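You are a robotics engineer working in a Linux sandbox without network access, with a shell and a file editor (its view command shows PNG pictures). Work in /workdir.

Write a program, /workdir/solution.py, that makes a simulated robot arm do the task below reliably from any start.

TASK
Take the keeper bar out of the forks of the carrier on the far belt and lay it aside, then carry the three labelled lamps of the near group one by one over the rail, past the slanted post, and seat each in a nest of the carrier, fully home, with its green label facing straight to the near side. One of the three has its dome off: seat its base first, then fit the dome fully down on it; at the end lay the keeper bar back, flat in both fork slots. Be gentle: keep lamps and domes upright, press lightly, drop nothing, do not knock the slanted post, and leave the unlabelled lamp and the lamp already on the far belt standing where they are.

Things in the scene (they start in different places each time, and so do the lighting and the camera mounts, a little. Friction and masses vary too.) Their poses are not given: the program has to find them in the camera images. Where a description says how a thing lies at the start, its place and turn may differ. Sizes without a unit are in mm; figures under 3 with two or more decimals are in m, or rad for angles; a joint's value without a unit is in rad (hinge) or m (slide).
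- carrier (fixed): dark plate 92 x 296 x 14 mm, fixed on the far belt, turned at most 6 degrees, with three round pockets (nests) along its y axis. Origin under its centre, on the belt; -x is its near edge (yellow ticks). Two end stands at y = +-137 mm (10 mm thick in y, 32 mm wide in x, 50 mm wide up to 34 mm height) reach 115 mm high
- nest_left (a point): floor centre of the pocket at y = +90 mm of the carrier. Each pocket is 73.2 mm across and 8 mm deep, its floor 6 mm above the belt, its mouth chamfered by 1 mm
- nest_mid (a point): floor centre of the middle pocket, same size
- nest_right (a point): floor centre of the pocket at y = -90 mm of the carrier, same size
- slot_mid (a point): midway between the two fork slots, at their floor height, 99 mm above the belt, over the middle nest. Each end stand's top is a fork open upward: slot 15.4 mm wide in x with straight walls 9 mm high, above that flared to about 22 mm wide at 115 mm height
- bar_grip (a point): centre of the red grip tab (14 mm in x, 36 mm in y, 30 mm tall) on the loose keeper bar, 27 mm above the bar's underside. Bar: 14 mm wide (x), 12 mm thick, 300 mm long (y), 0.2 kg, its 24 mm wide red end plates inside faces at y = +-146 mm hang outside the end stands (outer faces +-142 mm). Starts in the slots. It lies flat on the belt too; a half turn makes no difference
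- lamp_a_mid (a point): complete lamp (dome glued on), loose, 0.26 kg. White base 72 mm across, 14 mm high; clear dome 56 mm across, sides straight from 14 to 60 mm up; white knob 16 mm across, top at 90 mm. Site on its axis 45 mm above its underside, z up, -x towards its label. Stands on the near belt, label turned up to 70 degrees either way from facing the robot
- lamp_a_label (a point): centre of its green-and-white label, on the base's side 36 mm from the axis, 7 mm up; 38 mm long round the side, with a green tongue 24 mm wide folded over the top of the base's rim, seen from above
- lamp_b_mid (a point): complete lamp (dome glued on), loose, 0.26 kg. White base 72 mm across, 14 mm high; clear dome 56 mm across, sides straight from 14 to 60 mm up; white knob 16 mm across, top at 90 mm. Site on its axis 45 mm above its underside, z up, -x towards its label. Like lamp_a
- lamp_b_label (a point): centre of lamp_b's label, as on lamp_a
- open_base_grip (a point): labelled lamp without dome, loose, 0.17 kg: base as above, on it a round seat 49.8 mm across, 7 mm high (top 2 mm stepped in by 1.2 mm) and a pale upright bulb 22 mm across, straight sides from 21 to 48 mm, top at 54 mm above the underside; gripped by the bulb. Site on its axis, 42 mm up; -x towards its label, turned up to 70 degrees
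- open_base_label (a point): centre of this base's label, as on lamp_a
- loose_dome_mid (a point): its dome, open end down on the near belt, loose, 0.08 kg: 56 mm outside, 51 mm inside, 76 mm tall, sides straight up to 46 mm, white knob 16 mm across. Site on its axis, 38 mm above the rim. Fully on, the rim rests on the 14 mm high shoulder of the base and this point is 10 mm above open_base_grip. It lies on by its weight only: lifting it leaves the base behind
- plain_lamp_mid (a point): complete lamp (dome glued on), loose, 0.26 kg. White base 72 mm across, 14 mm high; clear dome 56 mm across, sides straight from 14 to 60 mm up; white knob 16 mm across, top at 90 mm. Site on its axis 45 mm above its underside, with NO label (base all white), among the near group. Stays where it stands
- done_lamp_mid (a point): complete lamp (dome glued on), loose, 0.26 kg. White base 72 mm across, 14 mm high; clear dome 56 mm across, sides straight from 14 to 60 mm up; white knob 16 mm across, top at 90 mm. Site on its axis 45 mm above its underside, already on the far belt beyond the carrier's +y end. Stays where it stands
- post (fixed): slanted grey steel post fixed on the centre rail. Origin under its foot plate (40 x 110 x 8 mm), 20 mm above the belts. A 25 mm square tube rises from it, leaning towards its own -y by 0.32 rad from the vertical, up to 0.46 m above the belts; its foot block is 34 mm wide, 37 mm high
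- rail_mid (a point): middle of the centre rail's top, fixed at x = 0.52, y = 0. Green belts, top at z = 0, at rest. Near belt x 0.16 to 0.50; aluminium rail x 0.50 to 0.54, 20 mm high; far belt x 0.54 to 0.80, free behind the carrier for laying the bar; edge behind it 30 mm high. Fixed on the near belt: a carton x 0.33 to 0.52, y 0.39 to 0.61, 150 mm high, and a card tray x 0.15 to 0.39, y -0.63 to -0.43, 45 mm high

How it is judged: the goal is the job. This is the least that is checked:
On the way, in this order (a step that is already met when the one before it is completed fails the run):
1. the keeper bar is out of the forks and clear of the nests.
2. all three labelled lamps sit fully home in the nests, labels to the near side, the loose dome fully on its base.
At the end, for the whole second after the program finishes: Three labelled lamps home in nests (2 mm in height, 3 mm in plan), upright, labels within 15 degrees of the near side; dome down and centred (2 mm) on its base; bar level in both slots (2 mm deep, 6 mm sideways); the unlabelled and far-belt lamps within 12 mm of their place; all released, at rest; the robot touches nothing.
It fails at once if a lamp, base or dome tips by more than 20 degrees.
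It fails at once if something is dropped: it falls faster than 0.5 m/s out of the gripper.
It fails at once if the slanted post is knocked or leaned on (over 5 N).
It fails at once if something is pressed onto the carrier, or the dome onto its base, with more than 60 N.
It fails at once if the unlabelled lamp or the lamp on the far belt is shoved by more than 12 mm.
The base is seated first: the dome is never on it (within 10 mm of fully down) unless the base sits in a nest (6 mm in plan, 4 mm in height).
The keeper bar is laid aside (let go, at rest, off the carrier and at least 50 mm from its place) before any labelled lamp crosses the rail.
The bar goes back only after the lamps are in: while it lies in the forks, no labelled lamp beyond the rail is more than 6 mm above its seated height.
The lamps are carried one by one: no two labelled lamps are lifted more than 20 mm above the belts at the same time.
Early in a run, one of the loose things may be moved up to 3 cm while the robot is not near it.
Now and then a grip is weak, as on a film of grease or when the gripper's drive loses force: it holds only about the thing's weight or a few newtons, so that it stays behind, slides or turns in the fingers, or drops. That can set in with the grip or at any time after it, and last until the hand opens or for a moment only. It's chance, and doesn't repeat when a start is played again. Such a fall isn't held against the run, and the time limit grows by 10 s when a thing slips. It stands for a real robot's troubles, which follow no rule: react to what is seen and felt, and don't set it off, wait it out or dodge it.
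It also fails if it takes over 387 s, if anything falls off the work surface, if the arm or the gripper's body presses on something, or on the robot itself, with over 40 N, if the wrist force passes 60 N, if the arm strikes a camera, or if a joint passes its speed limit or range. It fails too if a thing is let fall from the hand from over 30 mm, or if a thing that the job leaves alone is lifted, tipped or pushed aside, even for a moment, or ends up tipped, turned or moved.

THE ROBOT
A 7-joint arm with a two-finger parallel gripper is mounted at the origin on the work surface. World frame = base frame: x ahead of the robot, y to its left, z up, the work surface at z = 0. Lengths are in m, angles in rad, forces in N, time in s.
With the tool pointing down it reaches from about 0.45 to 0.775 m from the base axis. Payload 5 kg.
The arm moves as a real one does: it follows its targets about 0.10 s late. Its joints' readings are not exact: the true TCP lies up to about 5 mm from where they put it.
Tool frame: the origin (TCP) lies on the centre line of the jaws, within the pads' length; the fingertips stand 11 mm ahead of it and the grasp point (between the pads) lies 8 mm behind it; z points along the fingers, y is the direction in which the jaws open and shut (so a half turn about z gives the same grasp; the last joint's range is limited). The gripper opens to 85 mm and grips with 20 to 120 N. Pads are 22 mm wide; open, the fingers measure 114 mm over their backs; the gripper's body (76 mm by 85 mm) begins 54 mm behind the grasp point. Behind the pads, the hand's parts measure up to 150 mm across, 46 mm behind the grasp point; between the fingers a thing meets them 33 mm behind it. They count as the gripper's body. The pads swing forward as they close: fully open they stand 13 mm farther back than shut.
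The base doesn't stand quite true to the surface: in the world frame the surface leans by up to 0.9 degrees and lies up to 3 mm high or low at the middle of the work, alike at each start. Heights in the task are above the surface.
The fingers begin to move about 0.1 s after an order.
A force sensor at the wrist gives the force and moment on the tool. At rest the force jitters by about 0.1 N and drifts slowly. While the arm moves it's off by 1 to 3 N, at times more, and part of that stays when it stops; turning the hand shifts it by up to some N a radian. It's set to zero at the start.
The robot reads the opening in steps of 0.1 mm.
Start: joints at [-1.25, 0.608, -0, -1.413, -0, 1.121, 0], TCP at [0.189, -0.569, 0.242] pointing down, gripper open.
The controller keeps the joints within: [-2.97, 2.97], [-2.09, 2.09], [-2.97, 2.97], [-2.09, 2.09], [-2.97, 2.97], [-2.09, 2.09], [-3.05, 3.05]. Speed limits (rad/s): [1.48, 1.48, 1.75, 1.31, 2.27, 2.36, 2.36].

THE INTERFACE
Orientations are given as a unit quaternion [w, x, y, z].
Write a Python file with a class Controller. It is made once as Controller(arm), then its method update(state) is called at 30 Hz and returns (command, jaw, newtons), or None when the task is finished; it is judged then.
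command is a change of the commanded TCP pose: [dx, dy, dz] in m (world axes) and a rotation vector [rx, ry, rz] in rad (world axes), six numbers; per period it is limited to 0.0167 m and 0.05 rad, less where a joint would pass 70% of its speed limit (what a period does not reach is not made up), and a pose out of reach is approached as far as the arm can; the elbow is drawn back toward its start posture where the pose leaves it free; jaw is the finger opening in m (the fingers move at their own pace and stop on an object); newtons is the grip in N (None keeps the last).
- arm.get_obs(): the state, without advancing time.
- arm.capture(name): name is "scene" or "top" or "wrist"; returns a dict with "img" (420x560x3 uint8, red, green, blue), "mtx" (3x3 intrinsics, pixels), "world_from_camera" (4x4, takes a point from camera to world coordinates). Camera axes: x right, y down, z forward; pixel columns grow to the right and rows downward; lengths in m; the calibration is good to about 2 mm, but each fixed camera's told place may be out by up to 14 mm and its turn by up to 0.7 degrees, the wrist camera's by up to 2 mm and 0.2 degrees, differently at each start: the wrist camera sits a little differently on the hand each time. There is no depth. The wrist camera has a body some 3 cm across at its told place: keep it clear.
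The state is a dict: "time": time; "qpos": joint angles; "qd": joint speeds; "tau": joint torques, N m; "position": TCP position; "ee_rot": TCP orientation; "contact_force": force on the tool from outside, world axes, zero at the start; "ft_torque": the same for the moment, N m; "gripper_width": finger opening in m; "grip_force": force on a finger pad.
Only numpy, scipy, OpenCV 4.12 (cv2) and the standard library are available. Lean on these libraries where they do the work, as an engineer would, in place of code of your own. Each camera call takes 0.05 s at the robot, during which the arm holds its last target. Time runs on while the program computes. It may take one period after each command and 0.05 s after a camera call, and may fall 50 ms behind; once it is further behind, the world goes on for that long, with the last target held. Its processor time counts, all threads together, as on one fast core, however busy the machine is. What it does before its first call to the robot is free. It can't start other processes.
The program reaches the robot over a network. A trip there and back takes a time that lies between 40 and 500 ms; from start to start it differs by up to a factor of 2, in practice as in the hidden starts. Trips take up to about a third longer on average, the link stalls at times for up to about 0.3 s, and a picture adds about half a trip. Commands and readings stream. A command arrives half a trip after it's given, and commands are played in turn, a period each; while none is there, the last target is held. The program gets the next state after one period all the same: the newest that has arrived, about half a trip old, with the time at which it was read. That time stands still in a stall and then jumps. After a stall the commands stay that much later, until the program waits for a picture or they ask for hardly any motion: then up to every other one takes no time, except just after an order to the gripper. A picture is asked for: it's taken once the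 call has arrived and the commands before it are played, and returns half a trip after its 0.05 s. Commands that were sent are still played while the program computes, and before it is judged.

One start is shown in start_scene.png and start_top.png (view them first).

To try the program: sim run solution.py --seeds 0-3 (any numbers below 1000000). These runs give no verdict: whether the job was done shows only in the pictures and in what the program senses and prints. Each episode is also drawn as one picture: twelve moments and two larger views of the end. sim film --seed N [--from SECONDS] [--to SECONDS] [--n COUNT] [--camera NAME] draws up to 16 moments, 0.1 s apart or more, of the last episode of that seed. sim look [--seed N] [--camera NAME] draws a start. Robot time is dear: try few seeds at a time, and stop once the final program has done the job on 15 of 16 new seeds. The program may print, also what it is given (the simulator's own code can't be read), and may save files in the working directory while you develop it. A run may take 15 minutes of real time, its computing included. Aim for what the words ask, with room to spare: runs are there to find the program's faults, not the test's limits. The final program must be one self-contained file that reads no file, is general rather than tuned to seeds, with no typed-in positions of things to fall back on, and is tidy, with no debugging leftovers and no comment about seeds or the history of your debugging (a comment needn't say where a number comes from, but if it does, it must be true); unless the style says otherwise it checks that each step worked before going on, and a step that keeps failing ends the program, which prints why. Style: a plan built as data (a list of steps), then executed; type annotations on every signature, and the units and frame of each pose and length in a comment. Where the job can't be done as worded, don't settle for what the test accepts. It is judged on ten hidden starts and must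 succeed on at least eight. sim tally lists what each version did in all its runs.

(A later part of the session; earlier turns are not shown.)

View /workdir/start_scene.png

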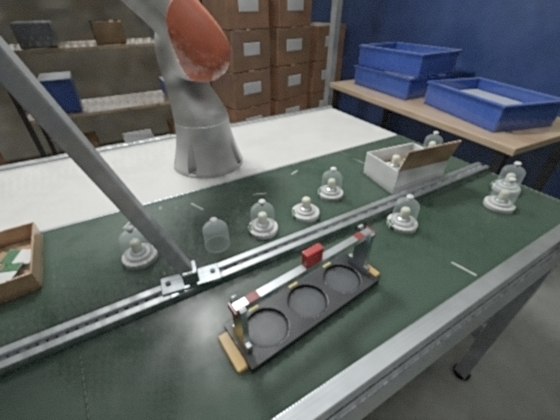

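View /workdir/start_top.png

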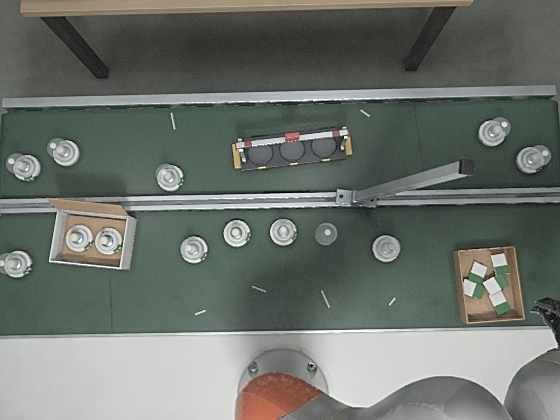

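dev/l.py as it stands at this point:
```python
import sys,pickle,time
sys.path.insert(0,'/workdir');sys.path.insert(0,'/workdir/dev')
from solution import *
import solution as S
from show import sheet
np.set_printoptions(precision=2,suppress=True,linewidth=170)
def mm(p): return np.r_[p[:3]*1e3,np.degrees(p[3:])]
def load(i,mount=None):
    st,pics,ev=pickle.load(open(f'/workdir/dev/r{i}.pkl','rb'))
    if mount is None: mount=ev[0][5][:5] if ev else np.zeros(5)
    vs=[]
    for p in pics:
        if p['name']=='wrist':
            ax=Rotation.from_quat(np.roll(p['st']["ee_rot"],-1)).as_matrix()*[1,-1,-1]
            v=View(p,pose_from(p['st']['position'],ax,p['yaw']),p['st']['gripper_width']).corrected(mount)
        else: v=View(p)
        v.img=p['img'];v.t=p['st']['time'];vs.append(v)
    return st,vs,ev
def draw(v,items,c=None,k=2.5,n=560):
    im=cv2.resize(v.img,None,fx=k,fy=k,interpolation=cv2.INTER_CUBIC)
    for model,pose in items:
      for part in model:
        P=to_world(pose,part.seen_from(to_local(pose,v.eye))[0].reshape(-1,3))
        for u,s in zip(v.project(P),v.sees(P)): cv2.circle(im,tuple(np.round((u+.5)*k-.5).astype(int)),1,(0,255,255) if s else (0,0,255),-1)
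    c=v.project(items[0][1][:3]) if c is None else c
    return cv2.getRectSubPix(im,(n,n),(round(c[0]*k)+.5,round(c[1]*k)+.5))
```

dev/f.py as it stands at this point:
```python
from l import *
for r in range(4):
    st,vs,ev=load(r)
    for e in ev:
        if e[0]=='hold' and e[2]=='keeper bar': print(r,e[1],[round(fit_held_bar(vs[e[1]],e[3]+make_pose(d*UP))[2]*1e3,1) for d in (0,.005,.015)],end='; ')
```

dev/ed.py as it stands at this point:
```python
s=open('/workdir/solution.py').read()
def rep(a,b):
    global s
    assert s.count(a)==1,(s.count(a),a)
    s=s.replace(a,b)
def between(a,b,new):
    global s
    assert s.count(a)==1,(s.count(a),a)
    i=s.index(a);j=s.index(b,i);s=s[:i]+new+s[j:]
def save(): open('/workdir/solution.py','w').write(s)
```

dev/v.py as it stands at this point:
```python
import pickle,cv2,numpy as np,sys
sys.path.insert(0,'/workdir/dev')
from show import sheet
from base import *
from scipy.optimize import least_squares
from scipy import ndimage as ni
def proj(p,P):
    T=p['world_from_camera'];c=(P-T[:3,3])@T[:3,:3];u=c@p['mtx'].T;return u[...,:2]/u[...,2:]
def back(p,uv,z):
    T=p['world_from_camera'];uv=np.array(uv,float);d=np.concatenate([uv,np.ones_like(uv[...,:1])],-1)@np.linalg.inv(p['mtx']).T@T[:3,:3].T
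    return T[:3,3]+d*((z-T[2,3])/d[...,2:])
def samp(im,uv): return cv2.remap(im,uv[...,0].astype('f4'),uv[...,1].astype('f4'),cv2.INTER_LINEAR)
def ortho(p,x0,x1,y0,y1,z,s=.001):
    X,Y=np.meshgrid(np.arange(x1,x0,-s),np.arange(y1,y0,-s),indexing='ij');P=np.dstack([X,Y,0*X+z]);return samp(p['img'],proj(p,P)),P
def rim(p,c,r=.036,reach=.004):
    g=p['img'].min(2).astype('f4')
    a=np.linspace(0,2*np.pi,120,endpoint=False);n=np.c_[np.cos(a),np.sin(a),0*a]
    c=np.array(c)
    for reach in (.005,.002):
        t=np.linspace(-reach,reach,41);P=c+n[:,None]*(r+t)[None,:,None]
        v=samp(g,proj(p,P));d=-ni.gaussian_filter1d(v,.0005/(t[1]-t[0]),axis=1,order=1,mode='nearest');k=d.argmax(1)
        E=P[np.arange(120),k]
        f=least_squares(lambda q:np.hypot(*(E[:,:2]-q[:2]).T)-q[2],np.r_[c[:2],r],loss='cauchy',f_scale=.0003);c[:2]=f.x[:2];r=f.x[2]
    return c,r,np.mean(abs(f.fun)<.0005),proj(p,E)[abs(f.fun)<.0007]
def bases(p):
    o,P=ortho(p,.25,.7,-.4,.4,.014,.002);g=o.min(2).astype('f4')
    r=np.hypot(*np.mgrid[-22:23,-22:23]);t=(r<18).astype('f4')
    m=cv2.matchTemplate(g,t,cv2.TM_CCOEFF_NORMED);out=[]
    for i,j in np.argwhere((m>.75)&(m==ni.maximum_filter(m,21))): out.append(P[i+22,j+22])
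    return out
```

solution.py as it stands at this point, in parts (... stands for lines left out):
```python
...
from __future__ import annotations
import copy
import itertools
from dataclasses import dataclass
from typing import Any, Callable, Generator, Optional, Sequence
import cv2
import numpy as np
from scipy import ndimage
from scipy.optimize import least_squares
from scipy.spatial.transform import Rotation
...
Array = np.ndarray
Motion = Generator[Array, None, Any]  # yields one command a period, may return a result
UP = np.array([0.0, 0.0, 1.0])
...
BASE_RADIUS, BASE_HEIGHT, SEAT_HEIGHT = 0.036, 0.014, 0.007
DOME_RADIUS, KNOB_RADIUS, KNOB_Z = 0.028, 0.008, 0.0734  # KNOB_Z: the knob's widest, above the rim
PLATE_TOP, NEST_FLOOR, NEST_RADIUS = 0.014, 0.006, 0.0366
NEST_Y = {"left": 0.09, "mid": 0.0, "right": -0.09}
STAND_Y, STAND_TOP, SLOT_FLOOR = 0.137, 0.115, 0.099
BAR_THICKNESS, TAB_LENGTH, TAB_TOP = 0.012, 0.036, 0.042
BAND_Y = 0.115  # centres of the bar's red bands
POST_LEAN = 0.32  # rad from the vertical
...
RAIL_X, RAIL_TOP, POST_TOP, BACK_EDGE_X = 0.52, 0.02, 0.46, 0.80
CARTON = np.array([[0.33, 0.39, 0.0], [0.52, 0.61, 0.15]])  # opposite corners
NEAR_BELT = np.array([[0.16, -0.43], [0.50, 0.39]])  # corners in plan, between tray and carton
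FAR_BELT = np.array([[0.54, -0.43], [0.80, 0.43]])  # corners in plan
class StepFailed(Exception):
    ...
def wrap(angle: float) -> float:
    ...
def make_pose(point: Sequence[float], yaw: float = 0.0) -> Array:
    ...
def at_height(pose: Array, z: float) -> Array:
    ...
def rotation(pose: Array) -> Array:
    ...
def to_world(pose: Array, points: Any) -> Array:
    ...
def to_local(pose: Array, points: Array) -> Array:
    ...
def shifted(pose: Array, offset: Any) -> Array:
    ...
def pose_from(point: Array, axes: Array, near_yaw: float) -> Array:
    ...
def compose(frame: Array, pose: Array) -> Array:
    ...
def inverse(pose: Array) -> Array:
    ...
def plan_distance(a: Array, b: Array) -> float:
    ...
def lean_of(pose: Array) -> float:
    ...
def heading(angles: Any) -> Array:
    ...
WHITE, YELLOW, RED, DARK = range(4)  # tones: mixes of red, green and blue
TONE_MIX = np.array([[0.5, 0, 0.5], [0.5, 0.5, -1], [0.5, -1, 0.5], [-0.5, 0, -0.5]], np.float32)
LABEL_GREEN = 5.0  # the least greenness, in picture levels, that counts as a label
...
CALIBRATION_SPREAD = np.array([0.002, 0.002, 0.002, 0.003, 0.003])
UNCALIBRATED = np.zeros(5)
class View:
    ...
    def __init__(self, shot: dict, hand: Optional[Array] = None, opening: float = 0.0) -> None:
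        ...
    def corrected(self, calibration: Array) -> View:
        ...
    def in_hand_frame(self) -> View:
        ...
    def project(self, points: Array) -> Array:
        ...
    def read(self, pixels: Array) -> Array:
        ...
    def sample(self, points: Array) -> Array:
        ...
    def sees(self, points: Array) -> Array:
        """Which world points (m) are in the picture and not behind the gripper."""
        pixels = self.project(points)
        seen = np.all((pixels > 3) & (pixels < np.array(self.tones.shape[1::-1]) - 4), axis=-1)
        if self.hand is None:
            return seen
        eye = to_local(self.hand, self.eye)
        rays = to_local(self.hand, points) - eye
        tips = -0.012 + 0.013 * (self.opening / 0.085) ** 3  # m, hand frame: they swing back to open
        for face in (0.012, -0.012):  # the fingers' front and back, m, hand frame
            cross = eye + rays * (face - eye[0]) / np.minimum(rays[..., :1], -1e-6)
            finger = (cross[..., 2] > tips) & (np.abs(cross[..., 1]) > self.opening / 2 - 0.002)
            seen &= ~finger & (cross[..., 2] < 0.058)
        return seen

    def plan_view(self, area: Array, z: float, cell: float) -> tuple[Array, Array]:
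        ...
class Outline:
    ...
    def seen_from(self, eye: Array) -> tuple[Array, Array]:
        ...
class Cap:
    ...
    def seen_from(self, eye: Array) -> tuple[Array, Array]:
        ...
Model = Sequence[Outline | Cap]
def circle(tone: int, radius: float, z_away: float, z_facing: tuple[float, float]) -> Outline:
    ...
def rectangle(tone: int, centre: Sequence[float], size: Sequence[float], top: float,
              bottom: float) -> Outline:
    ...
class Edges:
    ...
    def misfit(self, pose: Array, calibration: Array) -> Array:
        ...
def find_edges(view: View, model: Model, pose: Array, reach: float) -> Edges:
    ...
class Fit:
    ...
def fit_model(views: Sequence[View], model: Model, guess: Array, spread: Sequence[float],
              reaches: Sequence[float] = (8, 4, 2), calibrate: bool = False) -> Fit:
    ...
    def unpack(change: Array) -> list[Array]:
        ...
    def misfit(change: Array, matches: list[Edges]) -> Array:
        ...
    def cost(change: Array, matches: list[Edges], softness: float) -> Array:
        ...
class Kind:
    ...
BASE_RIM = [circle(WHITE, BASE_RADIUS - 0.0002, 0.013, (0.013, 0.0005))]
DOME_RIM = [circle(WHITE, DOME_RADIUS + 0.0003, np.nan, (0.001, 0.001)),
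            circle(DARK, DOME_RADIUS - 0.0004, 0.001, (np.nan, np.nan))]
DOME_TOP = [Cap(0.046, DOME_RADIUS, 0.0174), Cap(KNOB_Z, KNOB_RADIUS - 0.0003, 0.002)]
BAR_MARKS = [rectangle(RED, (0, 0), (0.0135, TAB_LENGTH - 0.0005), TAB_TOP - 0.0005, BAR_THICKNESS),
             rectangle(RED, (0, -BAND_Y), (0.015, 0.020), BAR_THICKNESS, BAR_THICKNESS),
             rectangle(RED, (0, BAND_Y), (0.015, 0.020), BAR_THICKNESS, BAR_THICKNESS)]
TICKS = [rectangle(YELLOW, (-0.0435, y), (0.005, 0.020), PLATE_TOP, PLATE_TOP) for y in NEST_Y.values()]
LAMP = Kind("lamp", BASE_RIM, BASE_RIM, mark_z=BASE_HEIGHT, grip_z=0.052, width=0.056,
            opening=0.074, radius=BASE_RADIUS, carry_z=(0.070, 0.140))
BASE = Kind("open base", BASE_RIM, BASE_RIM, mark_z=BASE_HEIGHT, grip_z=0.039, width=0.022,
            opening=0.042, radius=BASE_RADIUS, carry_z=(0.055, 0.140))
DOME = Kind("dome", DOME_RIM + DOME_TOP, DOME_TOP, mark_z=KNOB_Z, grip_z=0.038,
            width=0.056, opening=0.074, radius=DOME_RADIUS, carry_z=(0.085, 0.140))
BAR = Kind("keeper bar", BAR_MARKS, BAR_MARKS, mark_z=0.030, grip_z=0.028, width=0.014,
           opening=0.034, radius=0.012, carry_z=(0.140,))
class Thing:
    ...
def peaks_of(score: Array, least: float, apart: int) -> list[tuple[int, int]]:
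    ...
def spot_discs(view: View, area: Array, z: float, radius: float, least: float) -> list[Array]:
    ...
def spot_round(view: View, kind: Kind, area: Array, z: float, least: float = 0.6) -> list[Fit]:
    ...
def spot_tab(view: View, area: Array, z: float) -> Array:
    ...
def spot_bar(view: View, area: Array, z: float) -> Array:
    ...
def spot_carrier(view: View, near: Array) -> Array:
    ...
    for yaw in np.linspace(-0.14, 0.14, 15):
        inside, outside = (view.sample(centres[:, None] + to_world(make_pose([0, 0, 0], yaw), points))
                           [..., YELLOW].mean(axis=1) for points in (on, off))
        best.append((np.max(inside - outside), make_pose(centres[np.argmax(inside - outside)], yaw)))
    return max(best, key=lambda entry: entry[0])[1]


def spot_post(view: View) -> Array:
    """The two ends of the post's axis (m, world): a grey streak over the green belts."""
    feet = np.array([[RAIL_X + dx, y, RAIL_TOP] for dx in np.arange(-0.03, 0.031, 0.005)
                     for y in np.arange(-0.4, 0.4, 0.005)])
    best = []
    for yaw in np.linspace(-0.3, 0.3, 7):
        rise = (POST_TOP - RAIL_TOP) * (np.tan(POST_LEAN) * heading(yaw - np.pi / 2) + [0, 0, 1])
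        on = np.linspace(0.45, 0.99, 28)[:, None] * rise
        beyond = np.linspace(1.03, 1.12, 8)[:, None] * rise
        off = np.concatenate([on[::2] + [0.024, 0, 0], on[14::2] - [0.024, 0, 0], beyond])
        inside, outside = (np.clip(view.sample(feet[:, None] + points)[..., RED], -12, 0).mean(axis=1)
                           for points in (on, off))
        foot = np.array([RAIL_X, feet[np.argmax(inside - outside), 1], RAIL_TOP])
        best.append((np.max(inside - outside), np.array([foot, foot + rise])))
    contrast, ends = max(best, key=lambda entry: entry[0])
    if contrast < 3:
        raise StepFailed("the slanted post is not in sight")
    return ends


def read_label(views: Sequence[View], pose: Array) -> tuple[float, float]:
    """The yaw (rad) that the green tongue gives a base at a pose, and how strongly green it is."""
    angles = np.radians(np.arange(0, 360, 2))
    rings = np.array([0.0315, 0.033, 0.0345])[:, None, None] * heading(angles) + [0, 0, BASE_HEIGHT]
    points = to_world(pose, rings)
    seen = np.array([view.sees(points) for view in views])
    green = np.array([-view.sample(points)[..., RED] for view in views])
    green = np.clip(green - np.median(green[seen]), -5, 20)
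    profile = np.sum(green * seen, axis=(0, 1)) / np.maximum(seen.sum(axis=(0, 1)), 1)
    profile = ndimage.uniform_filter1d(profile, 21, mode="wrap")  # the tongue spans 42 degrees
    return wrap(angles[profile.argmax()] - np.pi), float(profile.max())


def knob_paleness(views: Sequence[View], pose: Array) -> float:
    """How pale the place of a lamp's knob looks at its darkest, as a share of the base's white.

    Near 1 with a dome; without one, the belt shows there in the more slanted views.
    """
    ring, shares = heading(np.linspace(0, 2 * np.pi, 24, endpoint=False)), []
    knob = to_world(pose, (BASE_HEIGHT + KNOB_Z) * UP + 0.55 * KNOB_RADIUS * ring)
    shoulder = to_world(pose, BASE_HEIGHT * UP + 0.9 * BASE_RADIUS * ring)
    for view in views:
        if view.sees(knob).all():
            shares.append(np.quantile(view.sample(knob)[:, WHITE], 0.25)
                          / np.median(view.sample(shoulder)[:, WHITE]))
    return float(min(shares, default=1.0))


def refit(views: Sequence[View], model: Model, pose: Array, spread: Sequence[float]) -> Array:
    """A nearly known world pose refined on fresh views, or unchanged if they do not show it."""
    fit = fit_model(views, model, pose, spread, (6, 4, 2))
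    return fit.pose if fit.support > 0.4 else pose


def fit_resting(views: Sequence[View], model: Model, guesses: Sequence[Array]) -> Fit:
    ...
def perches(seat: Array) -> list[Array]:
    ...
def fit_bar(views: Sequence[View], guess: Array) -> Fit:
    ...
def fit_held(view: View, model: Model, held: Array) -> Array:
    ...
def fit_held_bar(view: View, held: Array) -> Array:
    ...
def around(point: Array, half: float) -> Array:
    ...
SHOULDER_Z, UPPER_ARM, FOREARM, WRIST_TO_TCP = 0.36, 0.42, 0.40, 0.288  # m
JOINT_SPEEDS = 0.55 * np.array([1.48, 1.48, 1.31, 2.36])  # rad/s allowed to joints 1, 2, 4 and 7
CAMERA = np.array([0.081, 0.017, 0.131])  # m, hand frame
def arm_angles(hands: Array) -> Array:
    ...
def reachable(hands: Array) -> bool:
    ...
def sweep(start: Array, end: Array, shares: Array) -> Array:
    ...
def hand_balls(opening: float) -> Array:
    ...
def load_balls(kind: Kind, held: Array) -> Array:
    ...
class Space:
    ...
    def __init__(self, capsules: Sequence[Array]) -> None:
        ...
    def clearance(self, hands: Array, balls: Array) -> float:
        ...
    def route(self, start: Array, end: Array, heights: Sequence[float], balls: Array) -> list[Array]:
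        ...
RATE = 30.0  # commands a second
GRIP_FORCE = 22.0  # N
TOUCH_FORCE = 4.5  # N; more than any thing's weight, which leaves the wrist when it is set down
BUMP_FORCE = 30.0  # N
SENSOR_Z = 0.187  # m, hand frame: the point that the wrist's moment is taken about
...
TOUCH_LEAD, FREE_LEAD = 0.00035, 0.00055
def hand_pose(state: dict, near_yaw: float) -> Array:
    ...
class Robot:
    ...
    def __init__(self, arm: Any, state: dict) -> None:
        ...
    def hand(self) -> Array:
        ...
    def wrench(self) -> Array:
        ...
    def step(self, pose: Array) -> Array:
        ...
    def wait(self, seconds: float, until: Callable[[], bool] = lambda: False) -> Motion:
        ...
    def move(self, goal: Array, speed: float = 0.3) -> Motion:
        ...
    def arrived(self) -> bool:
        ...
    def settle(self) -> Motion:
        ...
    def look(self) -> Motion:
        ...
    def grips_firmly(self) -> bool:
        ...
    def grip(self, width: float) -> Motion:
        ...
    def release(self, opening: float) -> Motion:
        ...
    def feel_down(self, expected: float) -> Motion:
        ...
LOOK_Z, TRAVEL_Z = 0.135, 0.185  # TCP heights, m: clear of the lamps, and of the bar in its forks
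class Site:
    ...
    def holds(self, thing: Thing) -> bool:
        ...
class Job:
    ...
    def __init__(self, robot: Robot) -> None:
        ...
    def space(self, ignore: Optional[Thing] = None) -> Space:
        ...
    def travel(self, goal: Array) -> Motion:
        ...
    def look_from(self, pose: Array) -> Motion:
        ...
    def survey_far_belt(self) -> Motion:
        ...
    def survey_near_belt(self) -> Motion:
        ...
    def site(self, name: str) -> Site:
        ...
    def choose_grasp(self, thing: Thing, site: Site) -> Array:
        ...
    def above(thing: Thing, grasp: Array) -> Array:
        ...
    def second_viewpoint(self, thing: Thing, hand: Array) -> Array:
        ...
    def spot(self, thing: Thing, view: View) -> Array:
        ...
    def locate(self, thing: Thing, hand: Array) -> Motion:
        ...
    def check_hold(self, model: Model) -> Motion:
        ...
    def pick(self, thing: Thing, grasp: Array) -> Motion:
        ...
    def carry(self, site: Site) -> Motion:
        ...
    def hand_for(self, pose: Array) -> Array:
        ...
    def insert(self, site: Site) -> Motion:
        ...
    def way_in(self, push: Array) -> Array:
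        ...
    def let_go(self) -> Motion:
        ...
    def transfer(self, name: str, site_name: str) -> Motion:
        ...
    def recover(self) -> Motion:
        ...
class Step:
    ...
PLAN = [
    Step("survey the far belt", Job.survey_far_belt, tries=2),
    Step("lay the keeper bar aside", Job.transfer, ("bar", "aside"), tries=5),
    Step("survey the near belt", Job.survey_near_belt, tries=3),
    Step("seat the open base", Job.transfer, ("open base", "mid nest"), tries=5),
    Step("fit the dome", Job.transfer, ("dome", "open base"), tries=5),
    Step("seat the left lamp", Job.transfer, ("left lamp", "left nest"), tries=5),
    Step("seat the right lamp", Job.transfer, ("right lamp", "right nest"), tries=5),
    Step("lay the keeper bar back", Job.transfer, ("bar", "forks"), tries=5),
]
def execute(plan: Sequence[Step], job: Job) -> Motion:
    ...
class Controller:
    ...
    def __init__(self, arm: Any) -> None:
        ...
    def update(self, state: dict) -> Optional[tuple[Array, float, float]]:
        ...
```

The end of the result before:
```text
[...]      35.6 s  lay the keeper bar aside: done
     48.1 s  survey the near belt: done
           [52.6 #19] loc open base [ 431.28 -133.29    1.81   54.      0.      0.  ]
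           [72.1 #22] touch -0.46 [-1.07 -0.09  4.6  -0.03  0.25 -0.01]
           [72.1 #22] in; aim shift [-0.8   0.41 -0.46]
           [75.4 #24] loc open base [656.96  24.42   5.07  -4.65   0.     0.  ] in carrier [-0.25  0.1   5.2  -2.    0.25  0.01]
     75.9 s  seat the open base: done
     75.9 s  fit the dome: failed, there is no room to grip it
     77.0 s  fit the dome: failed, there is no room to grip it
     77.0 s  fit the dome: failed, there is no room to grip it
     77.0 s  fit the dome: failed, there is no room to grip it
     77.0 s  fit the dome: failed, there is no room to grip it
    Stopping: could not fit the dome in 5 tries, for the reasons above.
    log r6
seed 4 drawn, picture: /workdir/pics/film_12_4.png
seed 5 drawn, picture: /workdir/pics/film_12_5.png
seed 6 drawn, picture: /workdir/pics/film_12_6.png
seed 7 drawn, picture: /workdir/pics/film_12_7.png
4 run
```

```bash
cd /workdir; cat > dev/sv.py <<'E'
from l import *
for r in eval(sys.argv[1]):
    st,vs,ev=load(r);views=[v for v in vs if v.hand is not None and abs(v.hand[2]-.2)<.001 and v.hand[0]<.45][:5];bases=[]
    for s in sorted([f for v in views for f in spot_round(v,BASE,NEAR_BELT,0.)],key=lambda f:-f.support):
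        if all(plan_distance(s.pose,b)>.05 for b in bases):
            f=fit_model(views,BASE_RIM,s.pose,[.005,.005,.005,0,0,0],(4,2));bases.append(f.pose)
            print(r,'base',mm(f.pose)[:3],'r',round(np.hypot(*f.pose[:2])*1e3),round(f.support,2),np.array(read_label(views,f.pose)),np.array([knob_paleness([v],f.pose) for v in views]))
    for v in views:
        for f in spot_round(v,DOME,NEAR_BELT,0.):
            if all(plan_distance(f.pose,b)>.055 for b in bases): print(r,'  dome',mm(f.pose)[:3],'r',round(np.hypot(*f.pose[:2])*1e3),round(f.support,2))
    top=vs[0];top.eye[:2]+=ev[0][4][:2]-spot_bar(top,FAR_BELT,.099)[:2]
    print('   at start',*[c[:2]*1e3 for c in spot_discs(top,NEAR_BELT,.014,.036,.6)],'| knobs',*[c[:2]*1e3 for c in spot_discs(top,NEAR_BELT,.073,.008,.75)])
E
python3 dev/sv.py "range(2,8)"; cat > dev/f.py <<'E'
from l import *
sheet([load(7)[1][i].img for i in (0,13,41)]+[load(5)[1][i].img for i in (14,15,16)]+[load(4)[1][i].img for i in (0,16,17)]+[load(6)[1][i].img for i in (0,13,15)])
E
python3 dev/f.py
```

View /workdir/m.png

```text
2 base [434.72 137.23  -1.94] r 456 0.93 [2.23 1.4 ] [1.   1.   0.94 0.98 1.  ]
2 base [454.18  11.63  -0.65] r 454 0.9 [ 0.77 18.41] [1.   0.27 0.48 1.   1.  ]
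2 base [ 370.19 -252.23    1.48] r 448 0.87 [-0.31 19.89] [1.01 1.   1.   1.   1.  ]
2 base [318.56 338.39  -1.1 ] r 465 0.88 [-0.38 19.78] [1.   1.   1.   1.   0.99]
2   dome [417.42 -95.46   1.91] r 428 0.63
2   dome [417.23 -95.16   1.85] r 428 0.86
2   dome [417.53 -94.56   1.13] r 428 0.9
   at start [ 385. -253.] [430. 137.] [319. 338.] [451.  14.] | knobs [414. -94.]
3 base [ 399.15 -234.15   -1.4 ] r 463 0.95 [1.75 2.69] [1.02 1.   1.   1.   1.  ]
3 base [421.27 181.13  -3.33] r 459 0.91 [ 1.12 19.08] [1.   1.   1.   0.45 1.  ]
3 base [391.27 308.57  -3.78] r 498 0.85 [-0.87 17.08] [1.   1.   1.   1.   1.07]
3 base [435.91  67.73  -3.43] r 441 0.84 [ 0.35 18.96] [1.   1.   1.   1.09 1.  ]
3 base [ 407.03 -146.06  -16.37] r 432 0.26 [-2.86  3.49] [1.05 1.06 0.9  1.   1.  ]
   at start [448.  56.] [ 397. -226.] [400. 308.] [427. 182.] [ 394. -139.] | knobs [ 398.67 -134.  ] [399.33 313.33]
4 base [370.17 344.14   0.15] r 505 0.97 [ 1.08 19.94] [1.   1.   1.   1.   0.39]
4 base [ 405.54 -142.74    0.38] r 430 0.95 [2.93 2.48] [1.03 1.08 1.08 1.   1.  ]
4 base [410.29 183.39  -1.  ] r 449 0.85 [ 0.   19.87] [1.   1.   1.   1.07 1.  ]
4 base [453.64 -17.08  -0.43] r 454 0.83 [-0.07 19.24] [1.   1.04 1.   1.   1.  ]
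4   dome [ 328.57 -349.68    5.13] r 480 0.93
   at start [ 403. -145.] [427. 188.] [451. -19.] [370. 338.] [ 325. -358.] | knobs [ 326. -354.]
5 base [441.12  26.07  -2.13] r 442 0.77 [3.   1.96] [1.   0.96 1.   1.   1.  ]
5 base [437.   -95.77  -0.04] r 447 0.73 [ 1.26 19.74] [1.   0.88 1.   1.   1.  ]
5 base [443.68 125.73  -1.86] r 461 0.75 [-1.19 18.44] [1.   1.   1.02 1.08 1.  ]
5 base [327.46 350.83  -2.05] r 480 0.77 [-0.94 15.82] [1.   1.   1.   1.   1.04]
5   dome [ 373.99 -290.22    1.77] r 473 0.89
   at start [442.  29.] [436. -94.] [430. 140.] [337. 350.] [ 370. -289.] | knobs [ 370.67 -285.33]
6 base [425.87 -16.89  -1.31] r 426 0.96 [2.16 1.74] [1.   0.96 1.01 0.99 1.  ]
6 base [ 432.28 -133.02   -0.11] r 452 0.9 [ 0.94 19.58] [0.72 0.89 1.   1.   1.  ]
6 base [428.97 111.14  -1.75] r 443 0.82 [ 1.15 19.13] [1.   1.   1.01 1.01 1.  ]
6 base [294.82 319.87  -0.36] r 435 0.88 [-1.01 11.91] [1.   1.   1.   1.   1.02]
6   dome [ 407.71 -260.38    3.27] r 484 0.91
   at start [424. -19.] [295. 314.] [ 430. -136.] [427. 107.] [ 382. -274.] | knobs [ 384. -270.]
7 base [ 399.2  -234.16   -1.31] r 463 0.94 [1.71 2.79] [1.02 1.   1.   1.   1.  ]
7 base [421.32 181.19  -3.47] r 459 0.9 [ 1.12 19.24] [1.   1.   1.   0.44 1.  ]
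7 base [391.22 308.62  -3.85] r 498 0.87 [-0.87 17.1 ] [1.   1.   1.   1.   1.07]
7 base [435.95  67.76  -3.47] r 441 0.84 [ 0.35 19.03] [1.   1.   1.   1.09 1.  ]
7 base [ 407.11 -146.57  -17.05] r 433 0.25 [-2.9   3.34] [1.08 1.05 0.92 1.   1.  ]
   at start [448.  56.] [ 397. -226.] [400. 308.] [427. 182.] [ 397. -139.] | knobs [ 399.33 -134.  ] [400.67 313.33]
```

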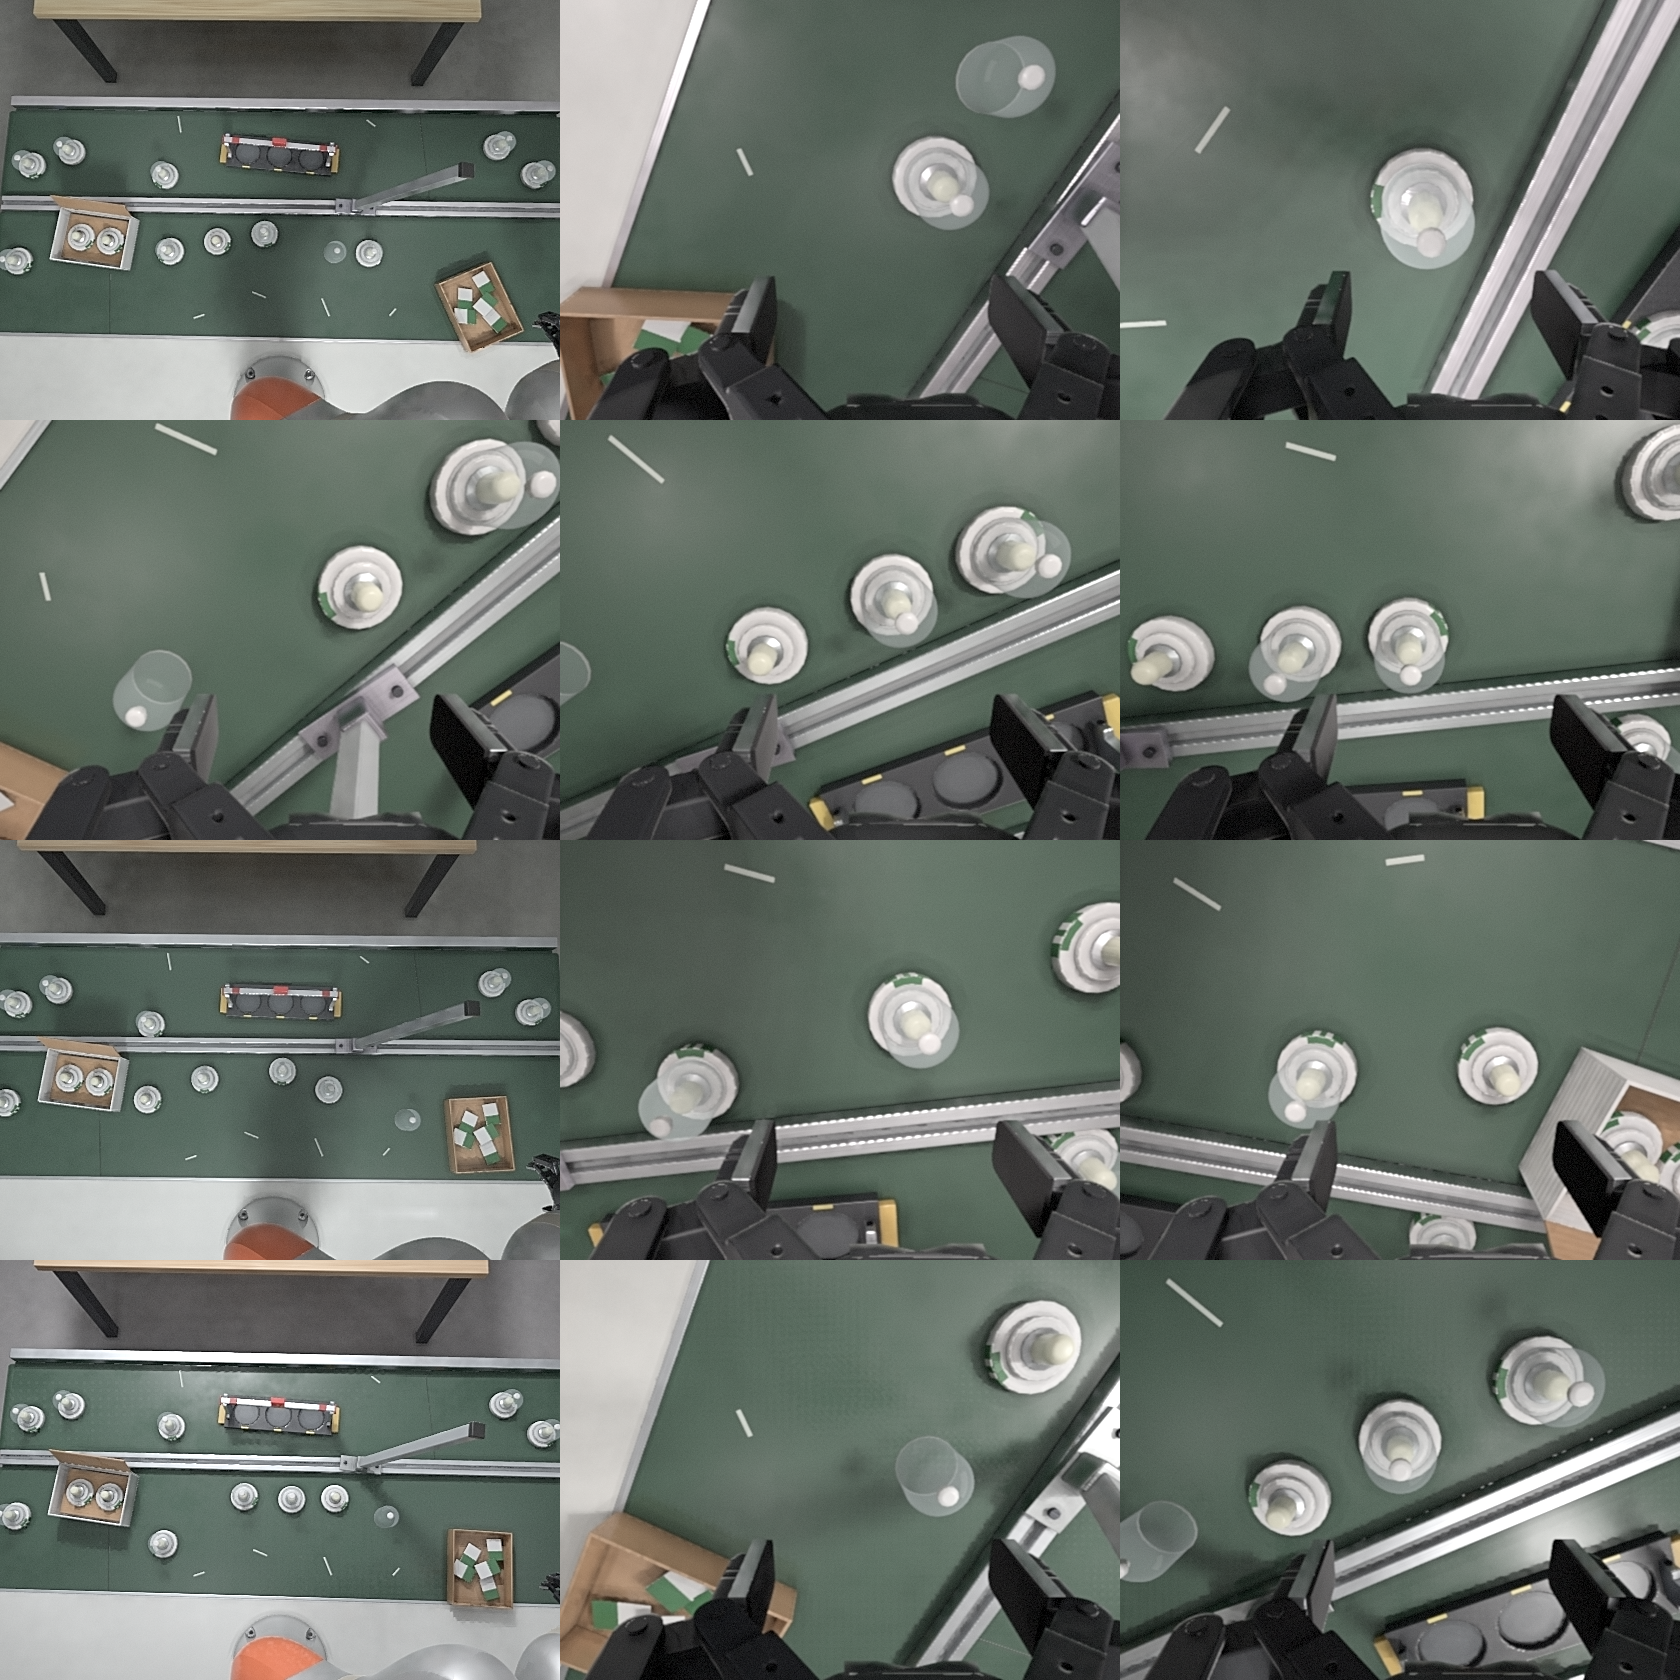

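```bash
cd /workdir/dev; python3 - <<'E'
from ed import *
rep('''            finger = (cross[..., 2] > tips) & (np.abs(cross[..., 1]) > self.opening / 2 - 0.002)
''','''            up, out = cross[..., 2] - tips, np.abs(cross[..., 1]) - self.opening / 2
            finger = (up > 0) & (out > -0.001) & ((out < 0.014 + 0.6 * up) | (up > 0.026))
''')
between("def spot_post(","def read_label(",'''def spot_post(view: View) -> Array:
    """The two ends of the post's axis (m, world): a grey streak over the green belts."""
    def rise(yaw: float) -> Array:
        return (POST_TOP - RAIL_TOP) * (np.tan(POST_LEAN) * heading(yaw - np.pi / 2) + UP)

    def contrast(feet: Array, yaw: float) -> Array:
        axis, beyond = (np.linspace(*span)[:, None] * rise(yaw) for span in ((0.5, 1, 20), (1.03, 1.1, 8)))
        on = np.concatenate([axis + [x, 0, 0] for x in (-0.009, 0.009)])
        off = np.concatenate([axis + [x, 0, 0] for x in (-0.017, 0.017)] + [beyond])
        inside, outside = (np.clip(view.sample(feet[:, None] + points)[..., RED], -12, 0).mean(axis=1)
                           for points in (on, off))
        return inside - outside

    feet = np.array([[RAIL_X + dx, y, RAIL_TOP] for dx in np.arange(-0.03, 0.031, 0.005)
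                     for y in np.arange(-0.4, 0.4, 0.01)])
    yaws = np.linspace(-0.3, 0.3, 5)
    table = np.array([contrast(feet, yaw) for yaw in yaws])
    row, column = np.unravel_index(table.argmax(), table.shape)
    corners = np.r_[feet[column, :2], yaws[row]] + np.eye(4, 3) * [0.005, 0.01, 0.1]
    best = minimize(lambda p: -contrast(np.array([[p[0], p[1], RAIL_TOP]]), p[2])[0], corners[3],
                    method="Nelder-Mead", options={"initial_simplex": corners, "maxfev": 120})
    if best.fun > -3:
        raise StepFailed("the slanted post is not in sight")
    foot = np.array([RAIL_X, best.x[1], RAIL_TOP])
    return np.array([foot, foot + rise(best.x[2])])


''')
rep("import least_squares","import least_squares, minimize")
between("def knob_paleness(","def refit(",'''def dome_evidence(views: Sequence[View], pose: Array) -> float:
    """The share of a dome's silhouette that shows over a base at a world pose."""
    seat = shifted(pose, BASE_HEIGHT * UP)
    return fit_model(views, DOME_TOP, seat, [0.0003, 0.0003, 0.0003, 0, 0, 0], (3, 2)).support


''')
save()
E
cd ..; sed -i 's/np.array(\[knob_paleness(\[v\],f.pose) for v in views\])/round(dome_evidence(views,f.pose),2)/' dev/sv.py; python3 dev/sv.py "range(2,7)" | grep -v start
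cat > dev/f.py <<'E'
from l import *
import v as vv
for r in range(8):
    st,vs,ev=load(r);top=vs[0];a=spot_post(top);top.eye[:2]+=ev[0][4][:2]-spot_bar(top,FAR_BELT,.099)[:2];print(a.ravel()*1e3,spot_post(top).ravel()*1e3)
st,vs,ev=load(7);v=vs[41];p=np.array([.436,.068,-.0035])
for c in spot_discs(v,around(p,.12),p[2]+.014,.036,.45):
    f=fit_model([v],BASE_RIM,make_pose([c[0],c[1],p[2]]),[0.01, 0.01, 0.005, 0, 0, 0]);print(c*1e3,mm(f.pose),f.support)
ims=[draw(v,[(BASE_RIM,f.pose)],None,3)[:420]]
for v in (vs[14],vs[41],vs[22],vs[29]):
    uv=np.dstack(np.meshgrid(np.arange(560.),np.arange(420.))+(np.ones((420,560)),));P=v.eye+.3*uv@np.linalg.inv(v.mtx).T@v.axes.T
    im=v.img.copy();im[~v.sees(P),0]=160;ims.append(im)
st,vs,ev=load(4);v=vs[17]
X,Y=np.meshgrid(.53-np.arange(420)*.0005,.56-np.arange(560)*.0005,indexing='ij');im=vv.samp(v.img,v.project(np.dstack([X,Y,0*X+.15])));im[400,:]=255;im[:,340]=255;ims.append(im)
sheet(ims)
# bar edge residuals at its known height
res={}
for r in range(4,8):
    st,vs,ev=load(r);f=fit_model(vs[1:8],BAR_MARKS,shifted(ev[0][4],.099*UP),[.005,.005,0,.02,0,0])
    for i in range(1,8):
        for k,part in enumerate(BAR_MARKS):
            e=find_edges(vs[i],[part],f.pose,4)
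            if not len(e.points): continue
            m=-e.misfit(f.pose,np.zeros(5));n=part.normals[[np.argmin(np.linalg.norm(part.points[:,:2]-p[:2],axis=1)) for p in e.points]]
            for s in (-1,1):
                if (n[:,1]==s).sum()>2: res.setdefault((k,s),{}).setdefault(i,[]).append(np.median(m[n[:,1]==s]))
for k in sorted(res): print(k,{i:round(float(np.mean(x)),1) for i,x in res[k].items()})
E
python3 dev/f.py
```

View /workdir/m.png

```text
2 base [434.69 137.22  -2.  ] r 456 0.93 [2.65 2.29] 0.69
2 base [454.15  11.62  -0.66] r 454 0.91 [ 0.77 18.41] 0.08
2 base [ 370.16 -252.25    1.36] r 448 0.87 [-0.31 19.89] 0.9
2 base [318.56 338.39  -1.1 ] r 465 0.88 [-0.38 19.78] 0.92
2   dome [417.42 -95.46   1.91] r 428 0.63
2   dome [417.23 -95.16   1.85] r 428 0.86
2   dome [417.53 -94.56   1.13] r 428 0.9
3 base [ 399.15 -234.16   -1.53] r 463 0.92 [1.82 4.02] 0.92
3 base [421.27 181.15  -3.35] r 459 0.91 [ 1.12 19.08] 0.04
3 base [391.27 308.57  -3.78] r 498 0.85 [-0.87 17.08] 1.0
3 base [435.91  67.73  -3.43] r 441 0.84 [ 0.35 18.96] 0.89
3 base [ 407.03 -146.06  -16.37] r 432 0.26 [-2.86  3.49] 0.1
4 base [370.17 344.14   0.15] r 505 0.97 [ 1.08 19.94] 0.01
4 base [ 405.54 -142.74    0.38] r 430 0.95 [2.93 2.48] 0.91
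4 base [410.29 183.39  -1.  ] r 449 0.85 [ 0.   19.87] 0.95
4 base [453.63 -17.07  -0.45] r 454 0.83 [-0.07 19.12] 0.82
4   dome [ 328.57 -349.69    5.12] r 480 0.92
5 base [441.12  26.07  -2.13] r 442 0.77 [3.   1.96] 0.76
5 base [436.93 -95.74  -0.13] r 447 0.7 [ 1.26 19.74] 0.11
5 base [443.41 125.64  -1.66] r 461 0.72 [-1.19 18.35] 0.84
5 base [327.46 350.83  -2.05] r 480 0.77 [-0.94 15.82] 0.97
5   dome [ 373.99 -290.22    1.77] r 473 0.89
6 base [425.87 -16.89  -1.31] r 426 0.96 [2.16 1.74] 0.86
6 base [ 432.27 -133.05   -0.09] r 452 0.89 [ 0.94 19.59] 0.15
6 base [428.98 111.13  -1.77] r 443 0.83 [ 1.15 19.13] 0.92
6 base [294.82 319.87  -0.36] r 435 0.88 [-1.01 11.91] 0.87
6   dome [ 407.71 -260.38    3.27] r 484 0.91
[ 520.     -226.9426   20.      513.5357 -372.6106  460.    ] [ 520.     -212.314    20.      513.7107 -357.9896  460.    ]
[ 520.     -197.1076   20.      501.2931 -341.7139  460.    ] [ 520.     -187.4704   20.      505.9903 -332.6071  460.    ]
[ 520.     -226.9426   20.      513.5357 -372.6106  460.    ] [ 520.     -216.0616   20.      511.2344 -361.6092  460.    ]
[ 520.     -197.1076   20.      501.2931 -341.7139  460.    ] [ 520.     -191.6494   20.      500.4748 -336.1475  460.    ]
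[ 520.     -220.101    20.      516.3803 -365.8674  460.    ] [ 520.     -216.6407   20.      519.6855 -362.4517  460.    ]
[ 520.     -176.6052   20.      500.7176 -321.1359  460.    ] [ 520.     -170.7946   20.      500.0105 -315.2292  460.    ]
[ 520.     -204.2949   20.      499.8567 -348.7081  460.    ] [ 520.     -201.995    20.      498.4546 -346.2057  460.    ]
[ 520.     -197.1076   20.      501.2931 -341.7139  460.    ] [ 520.     -187.9095   20.      507.7068 -333.2017  460.    ]
[442.   56.   10.5] [442.7946  54.8878   5.2133   0.       0.       0.    ] 0.4583333333333333
[526.  -52.   10.5] [533.2959 -52.9883  -4.1302   0.       0.       0.    ] 0.2631578947368421
(0, -1) {1: 0.7, 2: 2.0, 3: -0.7, 4: -1.7, 5: -1.8, 6: -1.6, 7: 0.7}
(0, 1) {1: -1.3, 2: -2.2, 3: -1.2, 4: 0.7, 5: -0.3, 6: 0.3, 7: -2.6}
(1, -1) {4: -0.9, 7: -0.2}
(1, 1) {1: 1.3, 2: 0.3, 3: 1.2, 4: 0.7, 6: 0.6, 7: -0.4, 5: 1.5}
(2, -1) {1: -0.2, 2: 0.6, 3: 1.3, 4: 0.1, 5: 1.2, 6: 1.2}
(2, 1) {1: -0.2, 3: -1.8, 4: -1.0}
```

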